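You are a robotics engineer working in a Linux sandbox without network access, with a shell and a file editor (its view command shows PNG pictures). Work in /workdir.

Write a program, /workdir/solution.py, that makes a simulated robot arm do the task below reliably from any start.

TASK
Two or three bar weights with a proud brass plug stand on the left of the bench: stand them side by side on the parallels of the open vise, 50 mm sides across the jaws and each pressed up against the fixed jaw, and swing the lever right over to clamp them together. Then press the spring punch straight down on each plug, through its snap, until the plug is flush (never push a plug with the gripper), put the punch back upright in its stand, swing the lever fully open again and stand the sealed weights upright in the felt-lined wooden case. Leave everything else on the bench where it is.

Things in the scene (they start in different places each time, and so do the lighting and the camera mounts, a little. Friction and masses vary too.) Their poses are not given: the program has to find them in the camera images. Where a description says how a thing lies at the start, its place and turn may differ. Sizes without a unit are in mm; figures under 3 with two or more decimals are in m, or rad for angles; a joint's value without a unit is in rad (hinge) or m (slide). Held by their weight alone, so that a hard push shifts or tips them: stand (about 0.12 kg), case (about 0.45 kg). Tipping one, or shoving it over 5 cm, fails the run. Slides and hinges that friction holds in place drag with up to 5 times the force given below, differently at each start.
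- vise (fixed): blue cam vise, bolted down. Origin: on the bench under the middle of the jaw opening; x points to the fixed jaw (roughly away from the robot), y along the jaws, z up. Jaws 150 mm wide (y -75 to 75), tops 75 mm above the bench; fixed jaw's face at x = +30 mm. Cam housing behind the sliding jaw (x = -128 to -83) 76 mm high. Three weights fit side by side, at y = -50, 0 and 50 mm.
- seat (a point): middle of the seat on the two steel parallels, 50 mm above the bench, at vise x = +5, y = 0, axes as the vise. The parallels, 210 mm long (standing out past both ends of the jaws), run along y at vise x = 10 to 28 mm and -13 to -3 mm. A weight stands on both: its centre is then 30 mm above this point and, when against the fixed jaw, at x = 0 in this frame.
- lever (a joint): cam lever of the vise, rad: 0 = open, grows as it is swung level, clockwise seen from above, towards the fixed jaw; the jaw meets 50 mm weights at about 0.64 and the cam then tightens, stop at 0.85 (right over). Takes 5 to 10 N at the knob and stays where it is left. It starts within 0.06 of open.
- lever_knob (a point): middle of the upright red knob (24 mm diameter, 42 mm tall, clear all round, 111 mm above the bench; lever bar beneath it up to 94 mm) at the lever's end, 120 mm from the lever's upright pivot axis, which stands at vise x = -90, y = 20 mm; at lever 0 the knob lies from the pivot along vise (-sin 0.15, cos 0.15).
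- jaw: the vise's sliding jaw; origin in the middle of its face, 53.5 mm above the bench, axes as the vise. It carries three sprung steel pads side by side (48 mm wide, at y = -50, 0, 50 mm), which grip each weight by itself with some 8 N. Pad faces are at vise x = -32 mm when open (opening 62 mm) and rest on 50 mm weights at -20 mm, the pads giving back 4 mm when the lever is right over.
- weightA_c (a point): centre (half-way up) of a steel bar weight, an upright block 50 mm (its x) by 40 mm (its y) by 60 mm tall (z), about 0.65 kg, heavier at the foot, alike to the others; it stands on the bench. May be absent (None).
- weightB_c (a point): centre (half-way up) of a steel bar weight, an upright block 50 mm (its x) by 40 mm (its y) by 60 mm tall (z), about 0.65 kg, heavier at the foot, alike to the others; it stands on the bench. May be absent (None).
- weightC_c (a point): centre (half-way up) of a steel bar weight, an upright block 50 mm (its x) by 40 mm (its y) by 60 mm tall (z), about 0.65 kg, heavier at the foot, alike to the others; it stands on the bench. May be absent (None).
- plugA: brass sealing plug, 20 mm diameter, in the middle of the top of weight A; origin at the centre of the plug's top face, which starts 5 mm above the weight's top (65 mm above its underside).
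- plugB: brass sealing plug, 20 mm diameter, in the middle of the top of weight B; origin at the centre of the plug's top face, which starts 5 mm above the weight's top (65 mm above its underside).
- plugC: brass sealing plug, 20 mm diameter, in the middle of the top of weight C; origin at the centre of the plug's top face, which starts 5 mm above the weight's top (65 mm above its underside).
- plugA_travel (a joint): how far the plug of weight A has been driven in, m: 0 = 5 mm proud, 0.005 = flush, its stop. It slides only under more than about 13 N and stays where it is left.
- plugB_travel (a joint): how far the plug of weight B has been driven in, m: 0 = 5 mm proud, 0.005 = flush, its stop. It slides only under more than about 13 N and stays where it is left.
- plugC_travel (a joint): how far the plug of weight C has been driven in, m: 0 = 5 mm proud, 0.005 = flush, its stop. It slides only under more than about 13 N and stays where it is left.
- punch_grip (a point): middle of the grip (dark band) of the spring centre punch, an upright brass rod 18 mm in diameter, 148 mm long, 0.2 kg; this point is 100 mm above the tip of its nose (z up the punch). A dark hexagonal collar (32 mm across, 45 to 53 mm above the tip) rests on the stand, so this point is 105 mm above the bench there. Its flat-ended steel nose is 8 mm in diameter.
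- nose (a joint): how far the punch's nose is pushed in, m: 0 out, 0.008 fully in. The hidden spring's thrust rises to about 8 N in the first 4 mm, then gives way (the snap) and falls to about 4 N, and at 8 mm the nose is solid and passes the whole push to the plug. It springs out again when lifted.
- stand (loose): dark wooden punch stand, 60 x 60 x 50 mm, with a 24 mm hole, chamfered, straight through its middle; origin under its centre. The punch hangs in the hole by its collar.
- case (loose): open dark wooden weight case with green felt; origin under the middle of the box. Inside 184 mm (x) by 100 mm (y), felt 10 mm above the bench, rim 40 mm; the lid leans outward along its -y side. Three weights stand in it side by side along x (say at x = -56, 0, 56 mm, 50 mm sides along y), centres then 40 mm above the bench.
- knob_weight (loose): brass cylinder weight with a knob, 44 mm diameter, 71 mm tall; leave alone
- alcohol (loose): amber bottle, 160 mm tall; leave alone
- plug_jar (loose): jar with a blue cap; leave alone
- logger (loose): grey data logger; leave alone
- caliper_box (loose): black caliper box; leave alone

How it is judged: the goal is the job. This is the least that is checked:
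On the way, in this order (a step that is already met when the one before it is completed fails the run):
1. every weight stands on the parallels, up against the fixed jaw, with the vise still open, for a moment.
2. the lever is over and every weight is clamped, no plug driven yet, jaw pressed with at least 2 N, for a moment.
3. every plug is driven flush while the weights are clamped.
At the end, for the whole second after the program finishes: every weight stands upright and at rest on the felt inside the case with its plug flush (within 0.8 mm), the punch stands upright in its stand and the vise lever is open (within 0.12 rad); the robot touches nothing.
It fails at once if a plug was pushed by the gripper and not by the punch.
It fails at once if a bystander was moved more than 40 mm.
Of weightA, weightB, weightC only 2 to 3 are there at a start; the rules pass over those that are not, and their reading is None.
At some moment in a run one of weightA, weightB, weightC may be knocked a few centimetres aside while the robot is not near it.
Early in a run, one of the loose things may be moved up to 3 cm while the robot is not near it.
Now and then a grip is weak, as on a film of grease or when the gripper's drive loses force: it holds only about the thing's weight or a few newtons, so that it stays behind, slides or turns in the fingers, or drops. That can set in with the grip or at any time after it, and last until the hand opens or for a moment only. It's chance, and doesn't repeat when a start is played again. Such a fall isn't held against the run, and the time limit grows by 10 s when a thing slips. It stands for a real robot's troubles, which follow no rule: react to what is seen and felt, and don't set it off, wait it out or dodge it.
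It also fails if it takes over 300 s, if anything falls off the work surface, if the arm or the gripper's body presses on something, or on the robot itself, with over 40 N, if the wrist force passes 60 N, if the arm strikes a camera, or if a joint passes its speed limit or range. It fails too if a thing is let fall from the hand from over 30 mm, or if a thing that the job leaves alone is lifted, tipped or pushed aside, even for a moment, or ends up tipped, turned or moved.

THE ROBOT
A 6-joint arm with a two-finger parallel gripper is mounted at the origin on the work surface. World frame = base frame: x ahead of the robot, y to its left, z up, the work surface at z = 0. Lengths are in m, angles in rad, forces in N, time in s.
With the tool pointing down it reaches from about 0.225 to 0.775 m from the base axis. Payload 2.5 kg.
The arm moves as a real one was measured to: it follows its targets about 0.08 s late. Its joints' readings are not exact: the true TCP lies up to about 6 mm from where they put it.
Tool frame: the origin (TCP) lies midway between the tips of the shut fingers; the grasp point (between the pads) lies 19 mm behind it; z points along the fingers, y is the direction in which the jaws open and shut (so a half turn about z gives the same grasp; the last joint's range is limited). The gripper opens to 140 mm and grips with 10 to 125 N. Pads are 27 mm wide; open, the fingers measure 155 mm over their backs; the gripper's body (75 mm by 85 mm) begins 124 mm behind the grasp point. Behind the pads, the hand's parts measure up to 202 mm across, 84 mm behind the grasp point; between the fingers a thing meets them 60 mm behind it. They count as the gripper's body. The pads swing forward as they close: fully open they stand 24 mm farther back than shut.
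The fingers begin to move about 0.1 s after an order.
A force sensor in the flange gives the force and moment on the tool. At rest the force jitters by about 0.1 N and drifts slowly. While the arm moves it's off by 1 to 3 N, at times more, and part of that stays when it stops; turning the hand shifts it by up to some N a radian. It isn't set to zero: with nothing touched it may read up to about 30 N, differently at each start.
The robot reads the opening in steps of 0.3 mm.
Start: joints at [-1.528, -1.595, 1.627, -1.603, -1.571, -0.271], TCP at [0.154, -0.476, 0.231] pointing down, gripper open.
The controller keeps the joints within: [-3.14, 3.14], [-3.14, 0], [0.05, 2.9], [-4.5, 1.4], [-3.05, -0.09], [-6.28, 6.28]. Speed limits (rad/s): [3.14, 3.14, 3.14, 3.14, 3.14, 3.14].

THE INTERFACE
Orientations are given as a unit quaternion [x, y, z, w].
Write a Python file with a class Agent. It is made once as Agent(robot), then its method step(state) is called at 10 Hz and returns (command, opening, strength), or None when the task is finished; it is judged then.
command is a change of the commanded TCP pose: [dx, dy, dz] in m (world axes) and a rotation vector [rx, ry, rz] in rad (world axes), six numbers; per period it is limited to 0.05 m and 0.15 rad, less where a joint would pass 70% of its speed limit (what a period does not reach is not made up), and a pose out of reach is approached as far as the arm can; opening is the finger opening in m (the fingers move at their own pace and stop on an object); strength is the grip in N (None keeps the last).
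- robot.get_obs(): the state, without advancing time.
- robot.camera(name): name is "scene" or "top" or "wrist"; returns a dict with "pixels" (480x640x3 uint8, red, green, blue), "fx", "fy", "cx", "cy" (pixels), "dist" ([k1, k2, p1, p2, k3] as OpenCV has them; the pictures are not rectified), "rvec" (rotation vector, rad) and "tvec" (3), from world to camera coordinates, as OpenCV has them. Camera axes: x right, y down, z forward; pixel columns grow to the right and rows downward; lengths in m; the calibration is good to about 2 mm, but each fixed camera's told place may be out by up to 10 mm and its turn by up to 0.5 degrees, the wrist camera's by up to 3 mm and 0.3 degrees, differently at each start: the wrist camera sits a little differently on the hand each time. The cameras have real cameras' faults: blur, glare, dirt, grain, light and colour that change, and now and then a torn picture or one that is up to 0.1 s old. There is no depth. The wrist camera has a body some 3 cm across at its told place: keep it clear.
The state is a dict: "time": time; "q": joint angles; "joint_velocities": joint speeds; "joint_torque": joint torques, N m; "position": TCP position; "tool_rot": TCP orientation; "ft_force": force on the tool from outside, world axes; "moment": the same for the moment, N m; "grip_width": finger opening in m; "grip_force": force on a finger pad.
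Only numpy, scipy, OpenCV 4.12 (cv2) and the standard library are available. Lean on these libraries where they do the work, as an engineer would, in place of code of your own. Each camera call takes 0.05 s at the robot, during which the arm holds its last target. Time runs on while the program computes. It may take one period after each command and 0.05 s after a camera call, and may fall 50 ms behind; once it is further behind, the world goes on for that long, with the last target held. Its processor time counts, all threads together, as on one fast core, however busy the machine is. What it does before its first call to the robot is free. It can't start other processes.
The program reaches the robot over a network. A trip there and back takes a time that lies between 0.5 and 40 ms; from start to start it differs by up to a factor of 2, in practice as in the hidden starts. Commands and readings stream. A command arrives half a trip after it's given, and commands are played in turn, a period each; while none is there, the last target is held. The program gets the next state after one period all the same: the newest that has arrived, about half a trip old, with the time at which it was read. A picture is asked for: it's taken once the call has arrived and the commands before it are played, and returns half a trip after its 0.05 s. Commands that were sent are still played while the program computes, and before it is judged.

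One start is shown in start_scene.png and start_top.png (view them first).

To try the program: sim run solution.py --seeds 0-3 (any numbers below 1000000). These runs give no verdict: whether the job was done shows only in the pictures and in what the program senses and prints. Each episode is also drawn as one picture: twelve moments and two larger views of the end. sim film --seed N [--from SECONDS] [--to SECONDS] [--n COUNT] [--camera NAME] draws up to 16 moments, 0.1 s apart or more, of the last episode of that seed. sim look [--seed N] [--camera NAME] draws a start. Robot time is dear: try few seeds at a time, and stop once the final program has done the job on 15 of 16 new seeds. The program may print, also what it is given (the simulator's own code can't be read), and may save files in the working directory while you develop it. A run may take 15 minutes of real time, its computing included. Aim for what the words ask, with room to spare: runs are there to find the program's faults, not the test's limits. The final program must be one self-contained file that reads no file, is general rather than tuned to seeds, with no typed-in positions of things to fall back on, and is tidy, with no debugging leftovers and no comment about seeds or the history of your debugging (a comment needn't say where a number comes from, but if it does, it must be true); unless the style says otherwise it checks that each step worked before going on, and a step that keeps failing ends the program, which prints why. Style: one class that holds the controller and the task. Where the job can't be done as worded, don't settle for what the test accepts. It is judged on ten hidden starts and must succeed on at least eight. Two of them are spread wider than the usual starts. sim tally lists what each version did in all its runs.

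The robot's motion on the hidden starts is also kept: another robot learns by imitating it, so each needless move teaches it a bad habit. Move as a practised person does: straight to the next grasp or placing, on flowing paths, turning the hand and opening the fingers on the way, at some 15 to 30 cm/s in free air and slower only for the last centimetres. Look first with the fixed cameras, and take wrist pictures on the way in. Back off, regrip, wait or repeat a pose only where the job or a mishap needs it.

View /workdir/start_scene.png

View /workdir/start_top.png

```bash
cd /workdir; ls -la; sim --help; sim run --help; sim film --help; sim look --help; nproc; python3 -V
```

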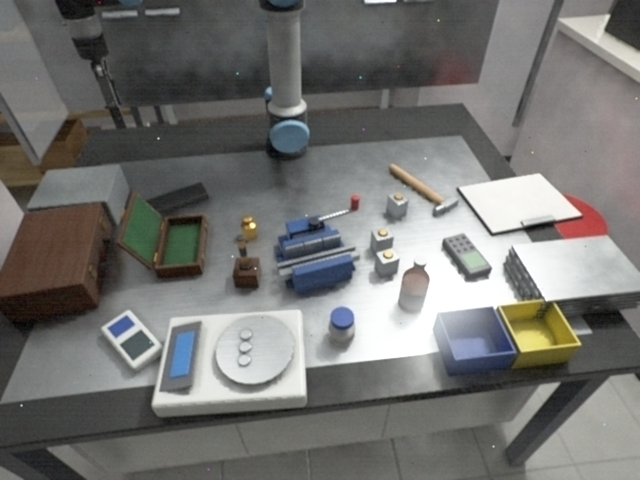

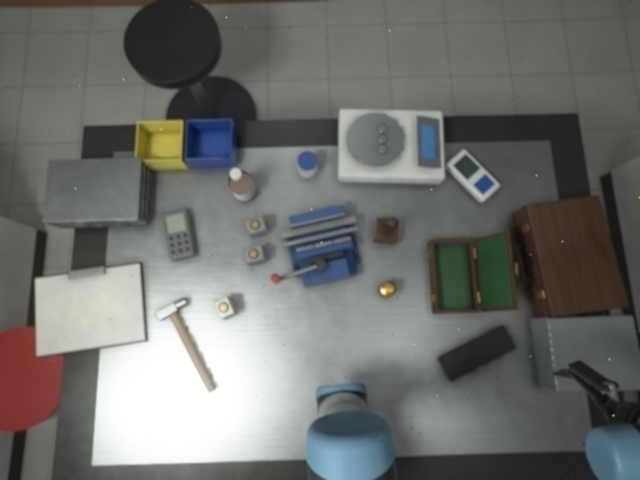

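```text
total 644
drwxr-xr-x  3 agent agent   4096 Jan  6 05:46 .
drwxr-xr-x 23 root  root    4096 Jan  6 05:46 ..
drwxr-xr-x  2 agent agent   4096 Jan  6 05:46 pics
-rw-r--r--  1 agent agent 361898 Jan  1  1970 start_scene.png
-rw-r--r--  1 agent agent 278925 Jan  1  1970 start_top.png
usage: sim [-h] {run,look,film,tally} ...

positional arguments:
  {run,look,film,tally}

options:
  -h, --help            show this help message and exit
usage: sim run [-h] [--seeds SEEDS] [--film] program

positional arguments:
  program

options:
  -h, --help     show this help message and exit
  --seeds SEEDS
  --film
usage: sim film [-h] [--seed SEED] [--from START] [--to STOP] [--n N]
                [--camera CAMERA]

options:
  -h, --help       show this help message and exit
  --seed SEED
  --from START
  --to STOP
  --n N
  --camera CAMERA
usage: sim look [-h] [--seed SEED] [--camera CAMERA]

options:
  -h, --help       show this help message and exit
  --seed SEED
  --camera CAMERA
4
Python 3.13.15
```

```bash
cd /workdir; ls pics; for s in 1 2 3 4 5 6; do sim look --seed $s --camera top; done; sim look --seed 1 --camera wrist; sim look --seed 1; ls pics; sim tally; python3 -c "import matplotlib; print('mpl')"; pip list 2>/dev/null
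```

```text
picture: /workdir/pics/look_1.png
picture: /workdir/pics/look_2.png
picture: /workdir/pics/look_3.png
picture: /workdir/pics/look_4.png
picture: /workdir/pics/look_5.png
picture: /workdir/pics/look_6.png
picture: /workdir/pics/look_7.png
picture: /workdir/pics/look_8.png
look_1.png
look_2.png
look_3.png
look_4.png
look_5.png
look_6.png
look_7.png
look_8.png
no runs yet
Traceback (most recent call last):
  File "<string>", line 1, in <module>
    import matplotlib; print('mpl')
    ^^^^^^^^^^^^^^^^^
ModuleNotFoundError: No module named 'matplotlib'
```

```bash
cd /workdir; python3 -c "
import cv2,numpy as np
ims=[cv2.imread(f'pics/look_{i}.png') for i in range(1,9)]
print([i.shape for i in ims])
cv2.imwrite('m.png',np.vstack([np.hstack(ims[0:2]),np.hstack(ims[2:4]),np.hstack(ims[4:6])]))
"
```

View /workdir/m.png

View /workdir/pics/look_7.png

```text
[(480, 640, 3), (480, 640, 3), (480, 640, 3), (480, 640, 3), (480, 640, 3), (480, 640, 3), (480, 640, 3), (480, 640, 3)]
```

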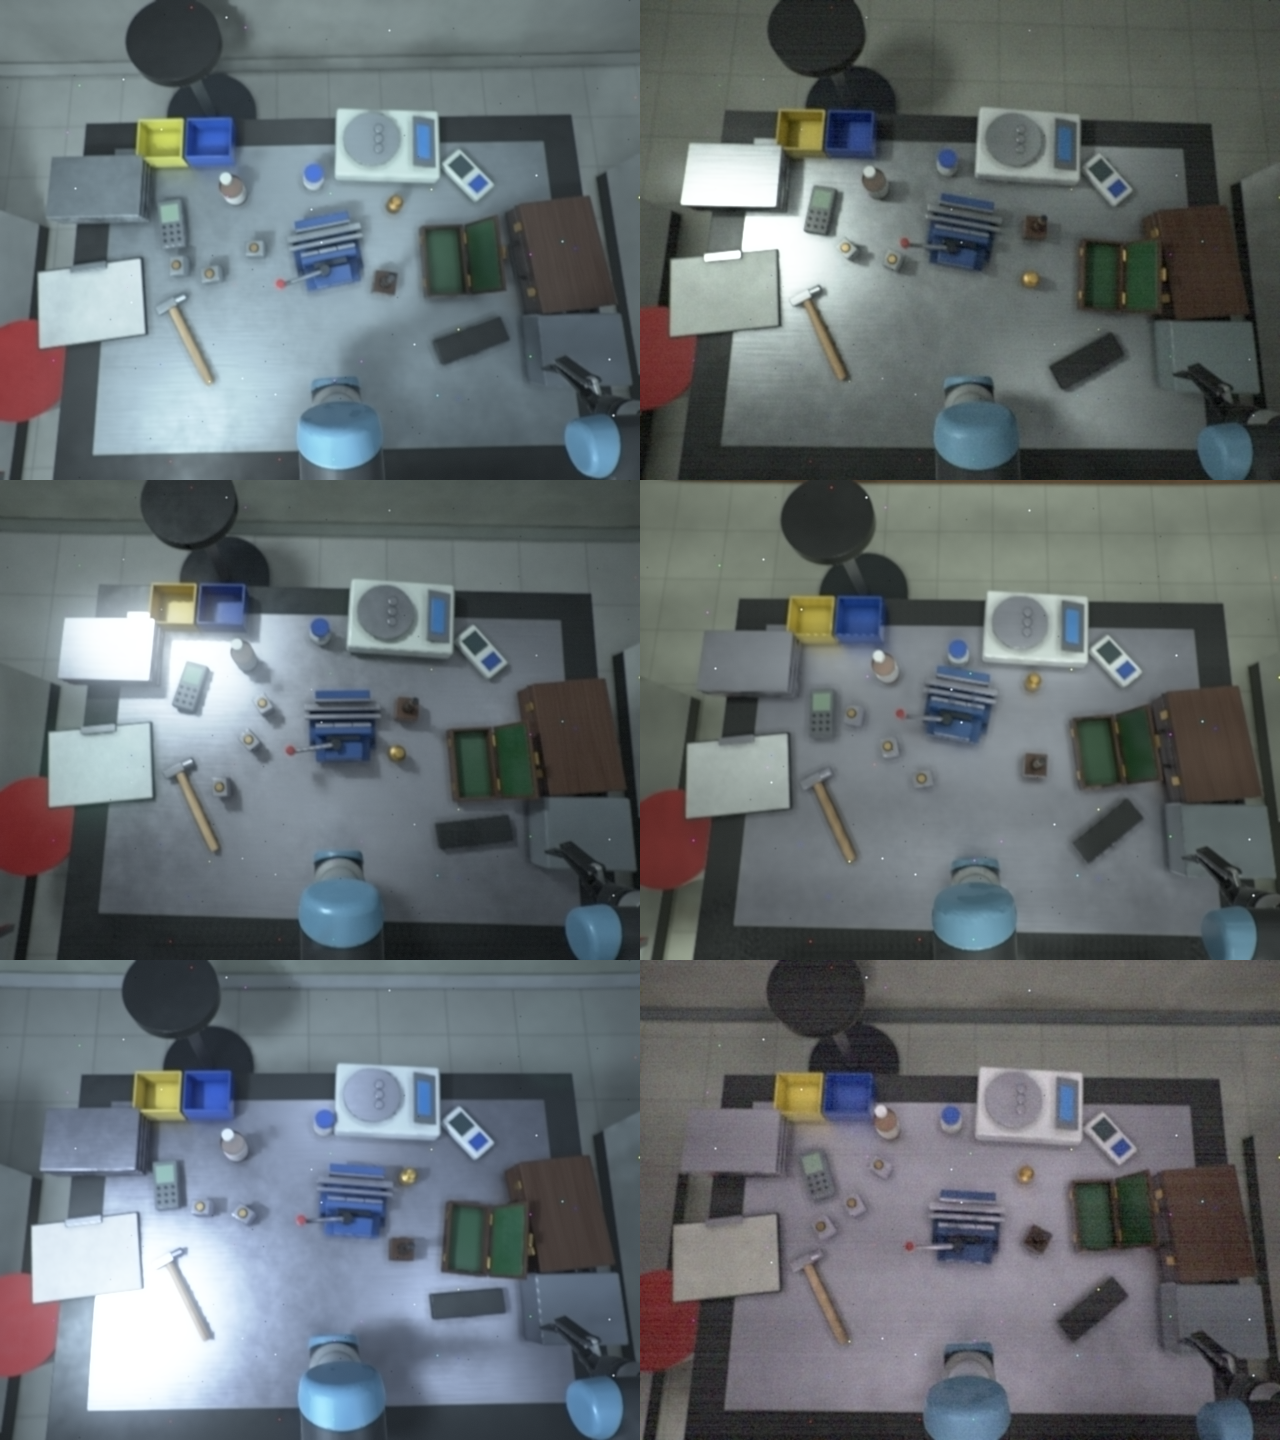

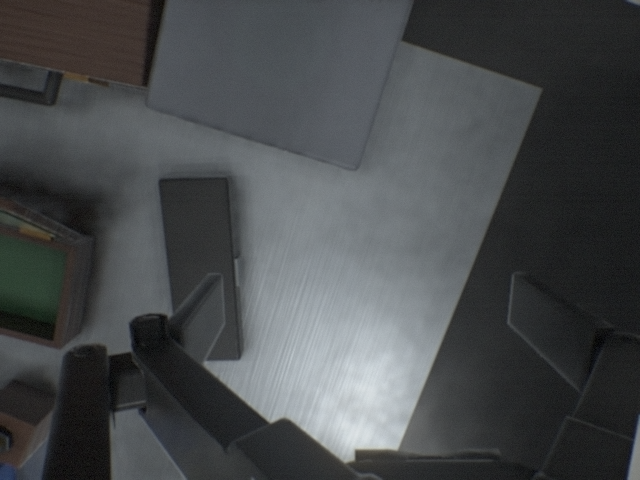

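```bash
cd /workdir; mkdir -p data dev; cat > dev/grab.py <<'E'
import pickle,os,numpy as np
class Agent:
    def __init__(s,r): s.r=r
    def step(s,st):
        d={'st':st}
        for n in ('top','scene'): d[n]=[s.r.camera(n) for _ in range(3)]
        d['wrist']=[s.r.camera('wrist')]
        k=0
        while True:
            try: f=open(f'/workdir/data/start{k}.pkl','xb');break
            except FileExistsError: k+=1
        pickle.dump(d,f);f.close();print('file',k)
        return None
E
time sim run dev/grab.py --seeds 0-11; python3 -c "
import pickle,numpy as np,cv2
from scipy.spatial.transform import Rotation as R
np.set_printoptions(precision=4,suppress=True)
for k in range(3):
  d=pickle.load(open(f'data/start{k}.pkl','rb'));print(d['st'])
  for n in ('top','scene','wrist'):
    c=d[n][0];Rm=cv2.Rodrigues(np.array(c['rvec']))[0];p=-Rm.T@c['tvec'];print(n,{k:v for k,v in c.items() if k!='pixels'},p)
  T=R.from_quat(d['st']['tool_rot']).as_matrix();print(T,T.T@(p-d['st']['position']),T.T@Rm.T)
"
```

```text
seed 0: ran (1.76 s)
  peaks (forces smoothed over 0.04 s; joint_speed as a share of its limit): {'wrist_N': 0.02, 'joint_speed': 0.0}
  printed:
    file 3
seed 1: ran (1.77 s)
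  peaks (forces smoothed over 0.04 s; joint_speed as a share of its limit): {'wrist_N': 0.02, 'joint_speed': 0.0}
  printed:
    file 2
seed 2: ran (1.72 s)
  peaks (forces smoothed over 0.04 s; joint_speed as a share of its limit): {'wrist_N': 0.02, 'joint_speed': 0.0}
  printed:
    file 1
seed 3: ran (1.72 s)
  peaks (forces smoothed over 0.04 s; joint_speed as a share of its limit): {'wrist_N': 0.02, 'joint_speed': 0.0}
  printed:
    file 0
seed 4: ran (1.77 s)
  peaks (forces smoothed over 0.04 s; joint_speed as a share of its limit): {'wrist_N': 0.02, 'joint_speed': 0.0}
  printed:
    file 4
seed 5: ran (1.75 s)
  peaks (forces smoothed over 0.04 s; joint_speed as a share of its limit): {'wrist_N': 0.02, 'joint_speed': 0.0}
  printed:
    file 5
seed 6: ran (1.76 s)
  peaks (forces smoothed over 0.04 s; joint_speed as a share of its limit): {'wrist_N': 0.02, 'joint_speed': 0.0}
  printed:
    file 6
seed 7: ran (1.74 s)
  peaks (forces smoothed over 0.04 s; joint_speed as a share of its limit): {'wrist_N': 0.02, 'joint_speed': 0.0}
  printed:
    file 7
seed 8: ran (1.75 s)
  peaks (forces smoothed over 0.04 s; joint_speed as a share of its limit): {'wrist_N': 0.02, 'joint_speed': 0.0}
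  printed:
    file 8
seed 9: ran (1.72 s)
  peaks (forces smoothed over 0.04 s; joint_speed as a share of its limit): {'wrist_N': 0.02, 'joint_speed': 0.0}
  printed:
    file 9
seed 10: ran (1.74 s)
  peaks (forces smoothed over 0.04 s; joint_speed as a share of its limit): {'wrist_N': 0.02, 'joint_speed': 0.0}
  printed:
    file 10
seed 11: ran (1.77 s)
  peaks (forces smoothed over 0.04 s; joint_speed as a share of its limit): {'wrist_N': 0.02, 'joint_speed': 0.0}
  printed:
    file 11
12 run
{'time': 0.0, 'q': array([-1.5283, -1.5945,  1.6272, -1.6035, -1.5708, -0.2713]), 'joint_velocities': array([-0.0002,  0.0006, -0.0006,  0.0009, -0.0004, -0.0006]), 'joint_torque': array([ -0.001 , -22.6417, -23.6884,  -2.6148,   0.0113,  -0.0067]), 'position': array([ 0.1544, -0.4756,  0.2312]), 'tool_rot': array([ 0.8089, -0.5879,  0.    , -0.    ]), 'ft_force': array([8.0472, 0.1511, 1.1099]), 'moment': array([-0.0109, -0.1037,  0.0681]), 'grip_force': 0.0, 'grip_width': 0.140112}
top {'fx': 438.34666666666664, 'fy': 438.34666666666664, 'cx': 319.5, 'cy': 239.5, 'dist': array([-0.05,  0.06,  0.  ,  0.  ,  0.  ]), 'rvec': array([ 2.1604, -2.1113,  0.1631]), 'tvec': array([0.0429, 0.5385, 1.1722])} [0.3456 0.0456 1.2427]
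scene {'fx': 425.88, 'fy': 425.88, 'cx': 319.5, 'cy': 239.5, 'dist': array([-0.05,  0.06,  0.  ,  0.  ,  0.  ]), 'rvec': array([ 1.8447,  1.6458, -0.69  ]), 'tvec': array([-0.0931, -0.3298,  1.5333])} [ 1.3212 -0.0479  0.8489]
wrist {'fx': 432.4, 'fy': 432.2, 'cx': 320.5, 'cy': 239.9, 'dist': array([-0.028 ,  0.0185,  0.    ,  0.    ,  0.    ]), 'rvec': array([-0.4826,  3.0506,  0.3368]), 'tvec': array([0.0246, 0.4598, 0.5695])} [ 0.2004 -0.5374  0.4554]
[[ 0.3087 -0.9512  0.    ]
 [-0.9512 -0.3087  0.    ]
 [ 0.     -0.     -1.    ]] [ 0.073  -0.0247 -0.2242] [[ 0.     -0.9759 -0.2182]
 [ 1.     -0.0001  0.0004]
 [-0.0004 -0.2182  0.9759]]
{'time': 0.0, 'q': array([-1.5283, -1.5945,  1.6272, -1.6035, -1.5708, -0.2713]), 'joint_velocities': array([-0.    , -0.0002, -0.0001,  0.0007,  0.0003, -0.0008]), 'joint_torque': array([  0.0378, -22.5731, -23.6779,  -2.6668,  -0.0106,  -0.0334]), 'position': array([ 0.1544, -0.4756,  0.2312]), 'tool_rot': array([ 0.8089, -0.5879, -0.    , -0.    ]), 'ft_force': array([ -0.6739,  -6.0224, -24.3201]), 'moment': array([ 0.124 , -0.3694,  0.0887]), 'grip_force': 0.0, 'grip_width': 0.140112}
top {'fx': 438.34666666666664, 'fy': 438.34666666666664, 'cx': 319.5, 'cy': 239.5, 'dist': array([-0.05,  0.06,  0.  ,  0.  ,  0.  ]), 'rvec': array([ 2.15  , -2.1153,  0.2309]), 'tvec': array([0.0242, 0.5631, 1.1582])} [0.333  0.0621 1.2427]
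scene {'fx': 425.88, 'fy': 425.88, 'cx': 319.5, 'cy': 239.5, 'dist': array([-0.05,  0.06,  0.  ,  0.  ,  0.  ]), 'rvec': array([ 1.8409,  1.6521, -0.7012]), 'tvec': array([-0.0916, -0.326 ,  1.5325])} [ 1.3207 -0.0334  0.8473]
wrist {'fx': 432.4, 'fy': 432.2, 'cx': 320.5, 'cy': 239.9, 'dist': array([-0.028 ,  0.0185,  0.    ,  0.    ,  0.    ]), 'rvec': array([-0.4826,  3.0506,  0.3368]), 'tvec': array([0.0246, 0.4598, 0.5695])} [ 0.2004 -0.5374  0.4554]
[[ 0.3087 -0.9512 -0.    ]
 [-0.9512 -0.3087  0.    ]
 [-0.      0.     -1.    ]] [ 0.073  -0.0247 -0.2242] [[ 0.     -0.9759 -0.2182]
 [ 1.     -0.0001  0.0004]
 [-0.0004 -0.2182  0.9759]]
{'time': 0.0, 'q': array([-1.5283, -1.5945,  1.6272, -1.6035, -1.5708, -0.2713]), 'joint_velocities': array([ 0.0001,  0.0004, -0.0014,  0.0004,  0.0007,  0.0006]), 'joint_torque': array([  0.0476, -22.5323, -23.6532,  -2.659 ,   0.0364,   0.0431]), 'position': array([ 0.1543, -0.4756,  0.2312]), 'tool_rot': array([ 0.8089, -0.5879, -0.    ,  0.    ]), 'ft_force': array([  2.4164, -16.351 ,  -7.2943]), 'moment': array([ 0.0394, -0.0089,  0.0406]), 'grip_force': 0.0, 'grip_width': 0.140112}
top {'fx': 438.34666666666664, 'fy': 438.34666666666664, 'cx': 319.5, 'cy': 239.5, 'dist': array([-0.05,  0.06,  0.  ,  0.  ,  0.  ]), 'rvec': array([ 2.0957, -2.1388,  0.1999]), 'tvec': array([0.0623, 0.5482, 1.1485])} [0.3181 0.0471 1.2329]
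scene {'fx': 425.88, 'fy': 425.88, 'cx': 319.5, 'cy': 239.5, 'dist': array([-0.05,  0.06,  0.  ,  0.  ,  0.  ]), 'rvec': array([ 1.8439,  1.602 , -0.6725]), 'tvec': array([-0.1333, -0.309 ,  1.5091])} [ 1.3072 -0.063   0.8233]
wrist {'fx': 432.4, 'fy': 432.2, 'cx': 320.5, 'cy': 239.9, 'dist': array([-0.028 ,  0.0185,  0.    ,  0.    ,  0.    ]), 'rvec': array([-0.4826,  3.0506,  0.3368]), 'tvec': array([0.0246, 0.4598, 0.5695])} [ 0.2004 -0.5374  0.4554]
[[ 0.3087 -0.9512 -0.    ]
 [-0.9512 -0.3087 -0.    ]
 [ 0.      0.     -1.    ]] [ 0.073  -0.0247 -0.2242] [[ 0.     -0.9759 -0.2182]
 [ 1.     -0.      0.0004]
 [-0.0004 -0.2182  0.9759]]

real	0m31.977s
user	0m0.044s
sys	0m0.004s
```

```bash
cd /workdir; cat > dev/u.py <<'E'
import pickle,numpy as np,cv2
from scipy.spatial.transform import Rotation as R
np.set_printoptions(precision=4,suppress=True,linewidth=160)
def load(f): return pickle.load(open(f,'rb'))
def K(c): return np.array([[c['fx'],0,c['cx']],[0,c['fy'],c['cy']],[0,0,1]])
def proj(c,P): return cv2.projectPoints(np.asarray(P,float).reshape(-1,3),c['rvec'],c['tvec'],K(c),c['dist'])[0][:,0]
def back(c,uv,z):
    n=cv2.undistortPoints(np.asarray(uv,float).reshape(-1,1,2),K(c),c['dist'])[:,0]
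    Rm=cv2.Rodrigues(c['rvec'])[0];o=-Rm.T@c['tvec'];d=np.c_[n,np.ones(len(n))]@Rm
    return o+d*((z-o[2])/d[:,2:])
def tile(ims,n):
    ims=list(ims)
    while len(ims)%n: ims.append(np.zeros_like(ims[0]))
    return np.vstack([np.hstack(ims[i:i+n]) for i in range(0,len(ims),n)])
def save(im,f='/workdir/m.png'): cv2.imwrite(f,np.ascontiguousarray(im[...,::-1]))
E
cd dev; python3 -c "
from u import *
d=load('../data/start3.pkl');c=d['top'][0]
print(back(c,[[255,225],[254,254],[223,307]],.065),back(c,[[321,232]],.05),back(c,[[386,230]],.05),back(c,[[454,276]],.01),back(c,[[276,278]],.13))
ims=[]
for k in [3,0,6,7]:
  d=load(f'../data/start{k}.pkl')
  ims+=[cv2.resize(d['top'][0]['pixels'][150:350,140:540],None,fx=2.2,fy=2.2,interpolation=cv2.INTER_CUBIC),cv2.resize(d['scene'][0]['pixels'][140:340,100:500],None,fx=2.2,fy=2.2,interpolation=cv2.INTER_CUBIC)]
save(tile(ims,2))
"
```

View /workdir/m.png

```text
[[0.597  0.2042 0.065 ]
 [0.5182 0.2055 0.065 ]
 [0.3795 0.2841 0.065 ]] [[0.5791 0.0269 0.05  ]] [[ 0.5829 -0.1499  0.05  ]] [[ 0.4595 -0.3401  0.01  ]] [[0.4475 0.1402 0.13  ]]
```

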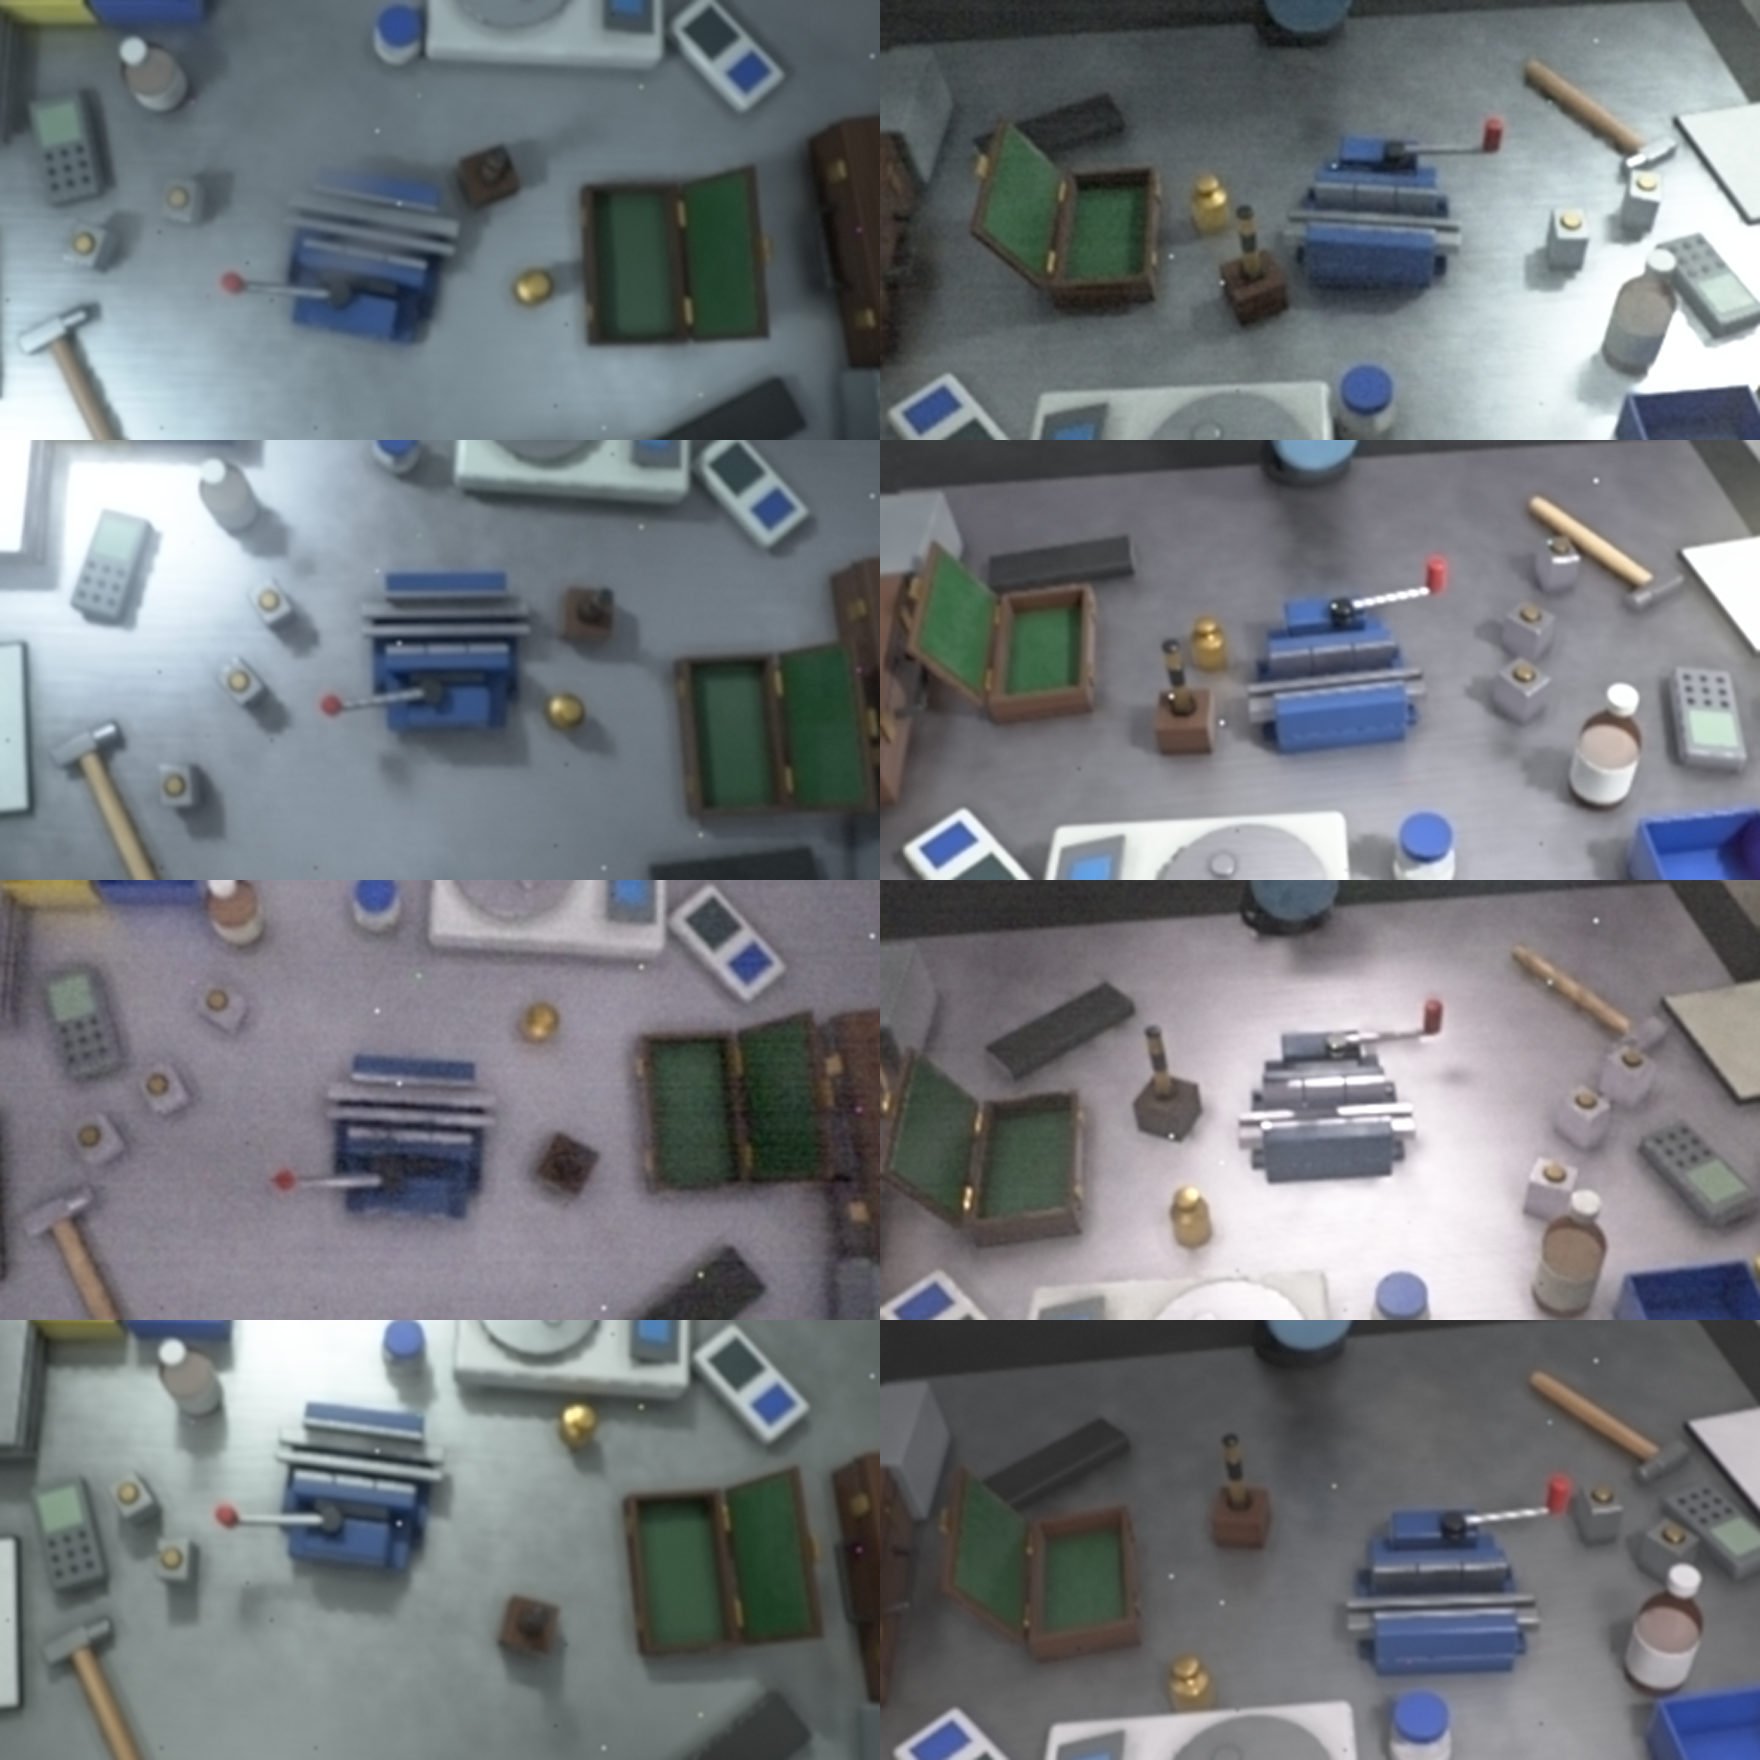

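```bash
cd /workdir; cat > dev/hover.py <<'E'
import pickle,os,numpy as np
from scipy.spatial.transform import Rotation as R
class Agent:
    def __init__(s,r): s.r=r; s.g=s.run()
    def step(s,st):
        s.st=st; return next(s.g,None)
    def run(s):
        d={n:[s.r.camera(n) for _ in range(2)] for n in ('top','scene')};d['wrist']=[];d['log']=[];d['moving']=[]
        p=s.st['position'].copy();M=R.from_quat(s.st['tool_rot']).as_matrix();y=np.arctan2(M[1,0],M[0,0])
        for q,o in [((.5,-.32,.22),.07),((.53,-.14,.21),.05),((.55,.02,.2),.075),((.5,.26,.2),.075)]:
            q=np.array(q);n=int(np.linalg.norm(q-p)/.02)+3;dy=-np.pi/2-y
            u=np.diff((1-np.cos(np.linspace(0,np.pi,n+1)))/2)
            for a in u:
                if q[1]>.2:
                    c=s.r.camera('wrist');c['st']=s.st;c['after']=s.r.get_obs();d['moving'].append(c)
                yield [*(q-p)*a,0,0,dy*a],o,None
                d['log'].append(s.st)
            p=q;y+=dy
            for _ in range(3): yield [0]*6,o,None
            c=s.r.camera('wrist');c['st']=s.st;d['wrist'].append(c);print(s.st['position']-q,s.st['ft_force'])
        k=0
        while True:
            try: f=open(f'/workdir/data/hover{k}.pkl','xb');break
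            except FileExistsError: k+=1
        pickle.dump(d,f);f.close();print('file',k)
E
sim run dev/hover.py --seeds 6; sim run dev/hover.py --seeds 3; cd dev;  python3 -c "
from u import *
ims=[]
for k in range(2):
  d=load(f'../data/hover{k}.pkl');ims+=[c['pixels'] for c in d['wrist']]
  for c in d['moving']:
    Rm=cv2.Rodrigues(c['rvec'])[0];o=-Rm.T@c['tvec'];print(round(c['st']['time'],3),round(c['after']['time'],3),c['st']['position'][1].round(4),c['after']['position'][1].round(4),(o[1]+.073).round(4),c['st']['ft_force'])
save(tile([ims[i] for i in (0,4,1,5,2,6,3,7)],2))
"
```

View /workdir/m.png

```text
seed 6: ran (9.92 s)
  peaks (forces smoothed over 0.04 s; joint_speed as a share of its limit): {'wrist_N': 3.14, 'joint_speed': 0.25}
  printed:
    [ 1.79901020e-05  3.55041213e-05 -1.83840676e-05] [-7.84970935 21.92520303  2.43140386]
    [2.65740225e-05 4.70837102e-05 7.11294798e-06] [-8.06110883 21.60225912  2.75538483]
    [1.63814338e-05 1.72945989e-05 2.18974354e-06] [-8.26186738 21.20699854  3.0245576 ]
    [ 1.61265937e-05  2.42154379e-05 -1.17385724e-05] [-8.10929897 21.99702779  2.41210161]
    file 0
seed 6 drawn, picture: /workdir/pics/film_13_6.png
1 run
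seed 3: ran (9.84 s)
  peaks (forces smoothed over 0.04 s; joint_speed as a share of its limit): {'wrist_N': 3.15, 'joint_speed': 0.25}
  printed:
    [-2.79288296e-05 -1.06266823e-05 -2.57059983e-05] [ 8.03636398e+00 -1.01493027e+00 -2.75384483e-03]
    [-2.53676096e-05  1.32129497e-05  7.65529201e-06] [ 7.94525342 -0.5588657   0.43461115]
    [-2.01317915e-05  2.03997620e-05  1.57716547e-05] [ 9.01103933 -1.08206121  0.33621325]
    [-4.25064633e-05  1.83942457e-05 -1.38100553e-05] [ 8.29750218 -1.13306343  0.23111259]
    file 1
seed 3 drawn, picture: /workdir/pics/film_14_3.png
1 run
5.683 5.817 0.02 0.02 0.02 [-8.2619 21.207   3.0246]
5.917 5.983 0.0205 0.0219 0.0208 [-8.1939 20.9333  2.9791]
6.083 6.15 0.0241 0.0282 0.0233 [-8.2078 20.5569  4.3743]
6.25 6.317 0.0327 0.0394 0.0343 [-8.1276 21.2035  4.0679]
6.417 6.483 0.046 0.055 0.0481 [-8.1675 19.7936  3.2666]
6.583 6.65 0.0635 0.0743 0.066 [-7.4845 18.9205  2.1509]
6.75 6.817 0.0843 0.0965 0.0871 [-7.7722 20.0424  1.647 ]
6.917 6.975 0.1075 0.1191 0.1106 [-8.0084 18.6526  2.9424]
7.075 7.142 0.132 0.1455 0.1352 [-8.7713 19.9327  2.8263]
7.242 7.308 0.1571 0.1702 0.1602 [-8.1771 19.3949  1.5689]
7.408 7.475 0.1813 0.1936 0.1842 [-7.2874 19.4074  3.879 ]
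7.575 7.642 0.2038 0.2146 0.2063 [-8.139  18.4149  2.1602]
7.742 7.808 0.2234 0.2324 0.2255 [-7.1121 20.1345  2.4297]
7.908 7.975 0.2394 0.2461 0.241 [-8.2498 19.9966  2.6474]
8.075 8.142 0.251 0.2552 0.2521 [-8.3482 20.3244  2.5265]
5.675 5.8 0.02 0.02 0.02 [ 9.011  -1.0821  0.3362]
5.9 5.958 0.0206 0.0219 0.0208 [ 8.0176 -0.6783  0.0076]
6.058 6.117 0.0245 0.0282 0.0224 [ 7.7563 -1.7191  1.2261]
6.217 6.275 0.0334 0.0394 0.0342 [ 7.1395 -2.1049  0.3771]
6.375 6.442 0.047 0.0559 0.0481 [ 8.5279 -1.3897 -0.8001]
6.542 6.608 0.0647 0.0754 0.066 [ 8.2675 -2.7462 -0.053 ]
6.708 6.775 0.0856 0.0977 0.0871 [ 8.4511 -1.7312 -0.1715]
6.875 6.942 0.1089 0.1219 0.1106 [ 8.6839 -3.0317 -0.2462]
7.042 7.1 0.1336 0.1455 0.1353 [ 9.1164 -4.6887 -0.2453]
7.2 7.258 0.1585 0.1702 0.1601 [ 9.1031 -3.2368  0.2986]
7.358 7.417 0.1826 0.1936 0.1842 [ 8.3264 -3.1443 -0.1652]
7.517 7.575 0.2049 0.2146 0.2063 [ 9.5775 -2.1155 -1.2122]
7.675 7.742 0.2244 0.2333 0.2214 [ 8.3523 -2.7671  0.9884]
7.842 7.908 0.2401 0.2468 0.241 [ 7.6822 -3.0161  0.4305]
8.008 8.075 0.2515 0.2556 0.252 [ 8.3514 -1.5446  0.5826]
```

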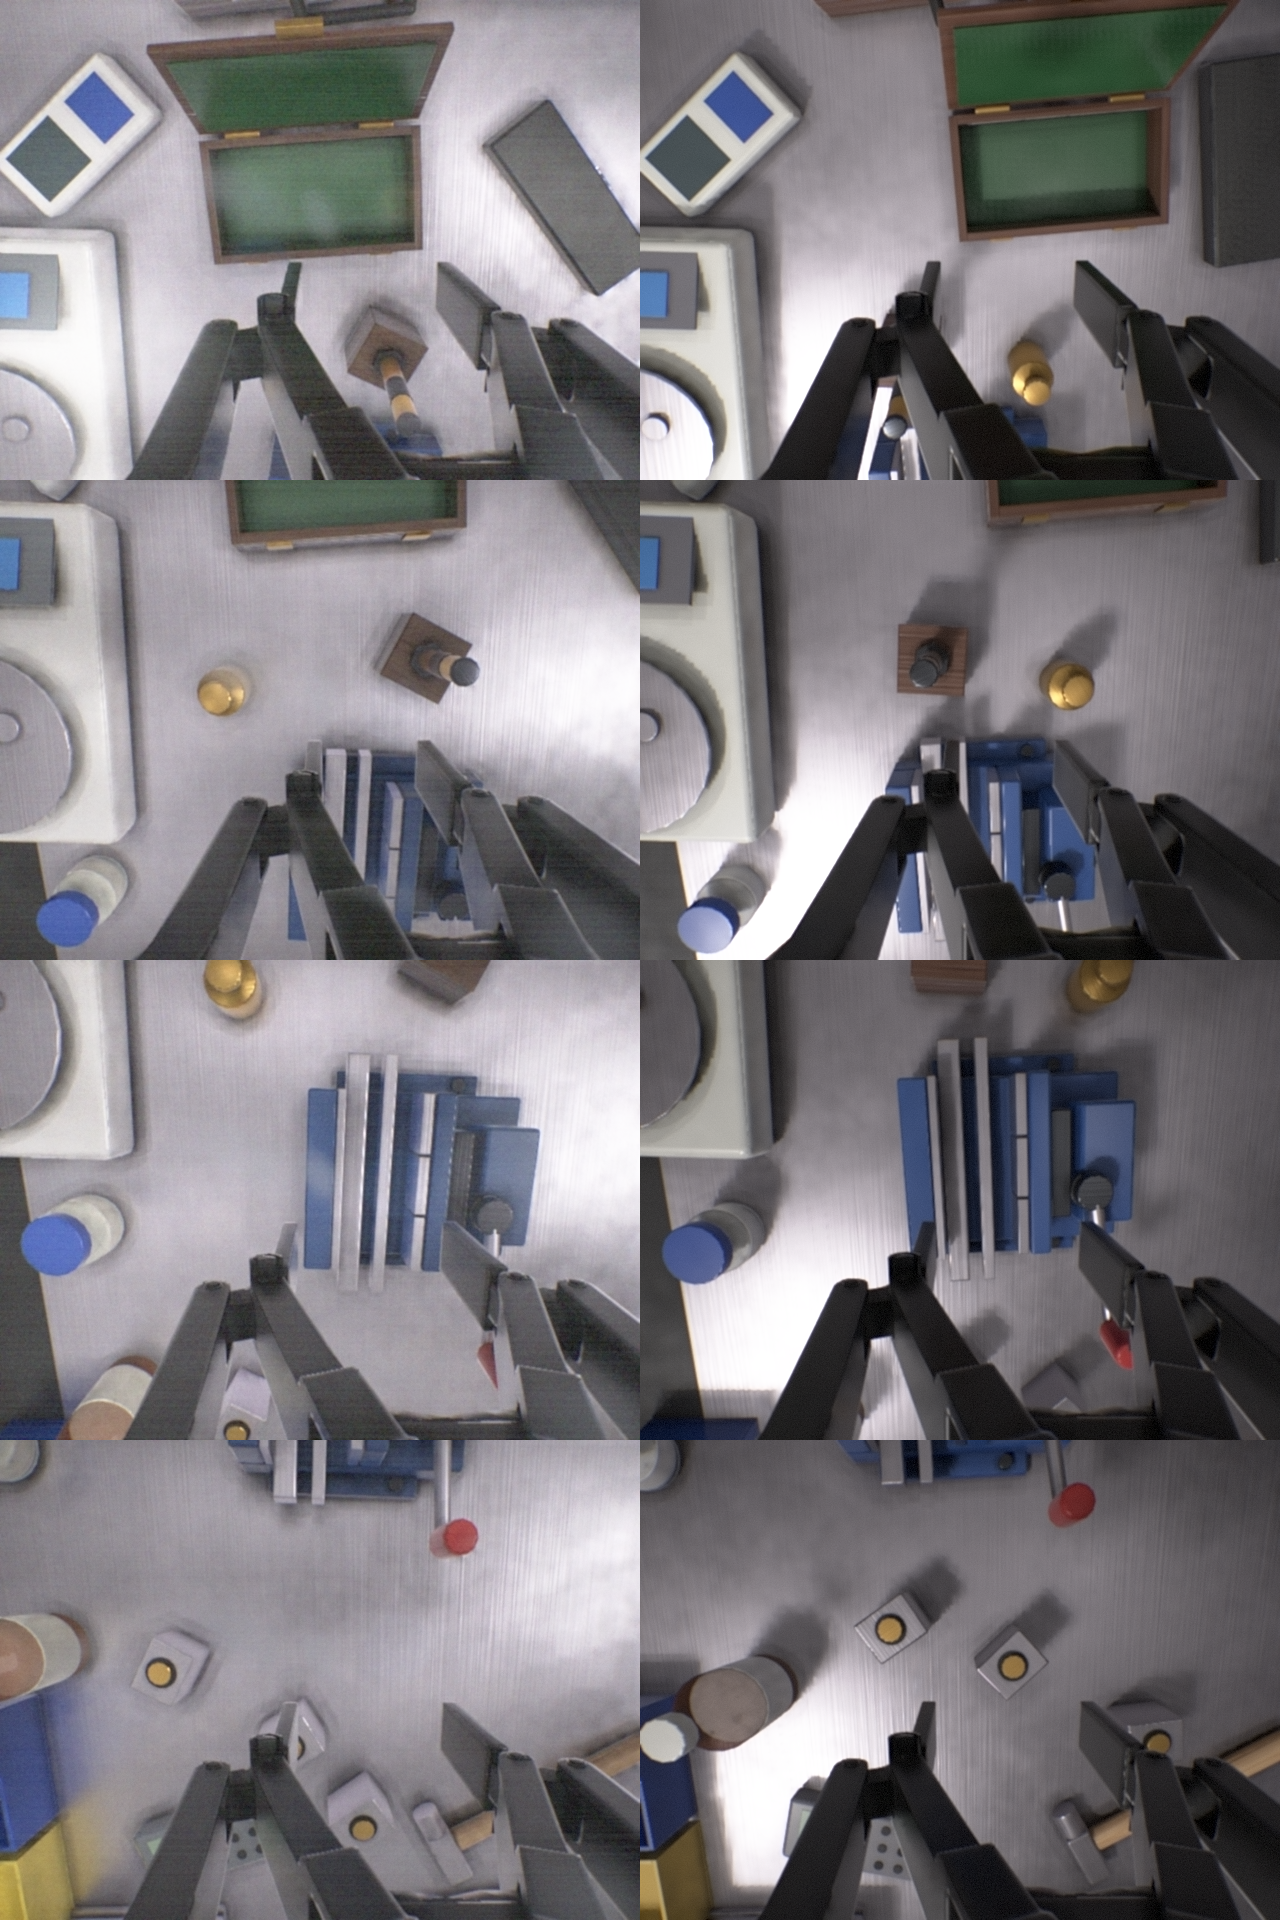

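```bash
cd /workdir/dev; cat >> u.py <<'E'
def ortho(c,pose,z,xr,yr,res=.0004,grid=True,gain=1):
    xs=np.arange(xr[0],xr[1],res);ys=np.arange(yr[1],yr[0],-res);X,Y=np.meshgrid(xs,ys)
    co,si=np.cos(pose[2]),np.sin(pose[2])
    P=np.stack([pose[0]+co*X-si*Y,pose[1]+si*X+co*Y,X*0+z],-1)
    uv=proj(c,P).reshape(*X.shape,2).astype('f4');im=cv2.convertScaleAbs(cv2.remap(c['pixels'],uv,None,cv2.INTER_CUBIC),alpha=gain)
    if grid:
      for v in range(-300,300,10):
        i=int((v/1000-xr[0])/res);j=int((yr[1]-v/1000)/res)
        cv2.putText(im,str(v//10),(i-6,12),0,.35,(255,255,0));cv2.putText(im,str(v//10),(0,j+4),0,.35,(255,255,0))
        for w in range(-300,300,10): cv2.circle(im,(i,int((yr[1]-w/1000)/res)),1,(255,255,0) if v and w else (255,0,0),-1)
    return im
E
python3 -c "
from u import *
d=load('../data/hover0.pkl');c=d['wrist'][2]
e=back(c,[[359,94],[348,329]],.05);print(e,np.linalg.norm(e[0]-e[1]));v=e[1]-e[0];yaw=np.arctan2(v[1],v[0])-np.pi/2;m=e.mean(0)
pose=[m[0]-.019*np.cos(yaw),m[1]-.019*np.sin(yaw),yaw];print(pose)
ims=[ortho(c,pose,.075,(-.16,.1),(-.12,.12))]
d1=load('../data/hover1.pkl');c=d1['wrist'][2]
e=back(c,[[308,80],[320,320]],.05);print(e,np.linalg.norm(e[0]-e[1]));v=e[1]-e[0];yaw=np.arctan2(v[1],v[0])-np.pi/2;m=e.mean(0)
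pose=[m[0]-.019*np.cos(yaw),m[1]-.019*np.sin(yaw),yaw];print(pose)
ims+=[ortho(c,pose,.075,(-.16,.1),(-.12,.12),gain=1.6)]
c=d1['wrist'][0];e=back(c,[[309,114],[530,97],[528,222],[321,240]],.04);print(e);m=e.mean(0);v=e[0]-e[1]+e[3]-e[2];pose=[m[0],m[1],np.arctan2(v[1],v[0])]
ims+=[ortho(c,pose,.04,(-.13,.13),(-.15,.09),gain=1.6)]
c=d1['wrist'][3];m=back(c,[[250,189]],.065)[0]
ims+=[ortho(c,[m[0],m[1],.6],.06,(-.052,.052),(-.048,.048),res=.00016,gain=1.6)]
save(tile([i[:600,:650] for i in ims],2))
for d in (d,d1):
  c=d['wrist'][3];k=back(c,[[461,96] if d is not d1 else [438,60]],.132)
  for c in d['moving']:
    p=c['pixels'].astype(int);m=(p[...,0]>1.7*p[...,1]+10).astype('u1');n,l,s,ce=cv2.connectedComponentsWithStats(m);i=1+s[1:,4].argmax();print(ce[i],back(c,ce[i],.115))
"
```

View /workdir/m.png

```text
[[ 0.5428 -0.093   0.05  ]
 [ 0.549   0.1157  0.05  ]] 0.20882417287585112
[np.float64(0.5269041343099994), np.float64(0.011945708933064703), np.float64(-0.029765103866402853)]
[[ 0.5849 -0.104   0.05  ]
 [ 0.575   0.1068  0.05  ]] 0.2109789633158739
[np.float64(0.5609667079619042), np.float64(0.0004934671285459818), np.float64(0.04656676516058278)]
[[ 0.5349 -0.4189  0.04  ]
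 [ 0.3364 -0.4342  0.04  ]
 [ 0.3265 -0.3201  0.04  ]
 [ 0.5241 -0.3025  0.04  ]]
Traceback (most recent call last):
  File "<string>", line 19, in <module>
    p=c['pixels'].astype(int);m=(p[...,0]>1.7*p[...,1]+10).astype('u1');n,l,s,ce=cv2.connectedComponentsWithStats(m);i=1+s[1:,4].argmax();print(ce[i],back(c,ce[i],.115))
                                                                                                                         ~~~~~~~~~~~~~~^^
ValueError: attempt to get argmax of an empty sequence
```

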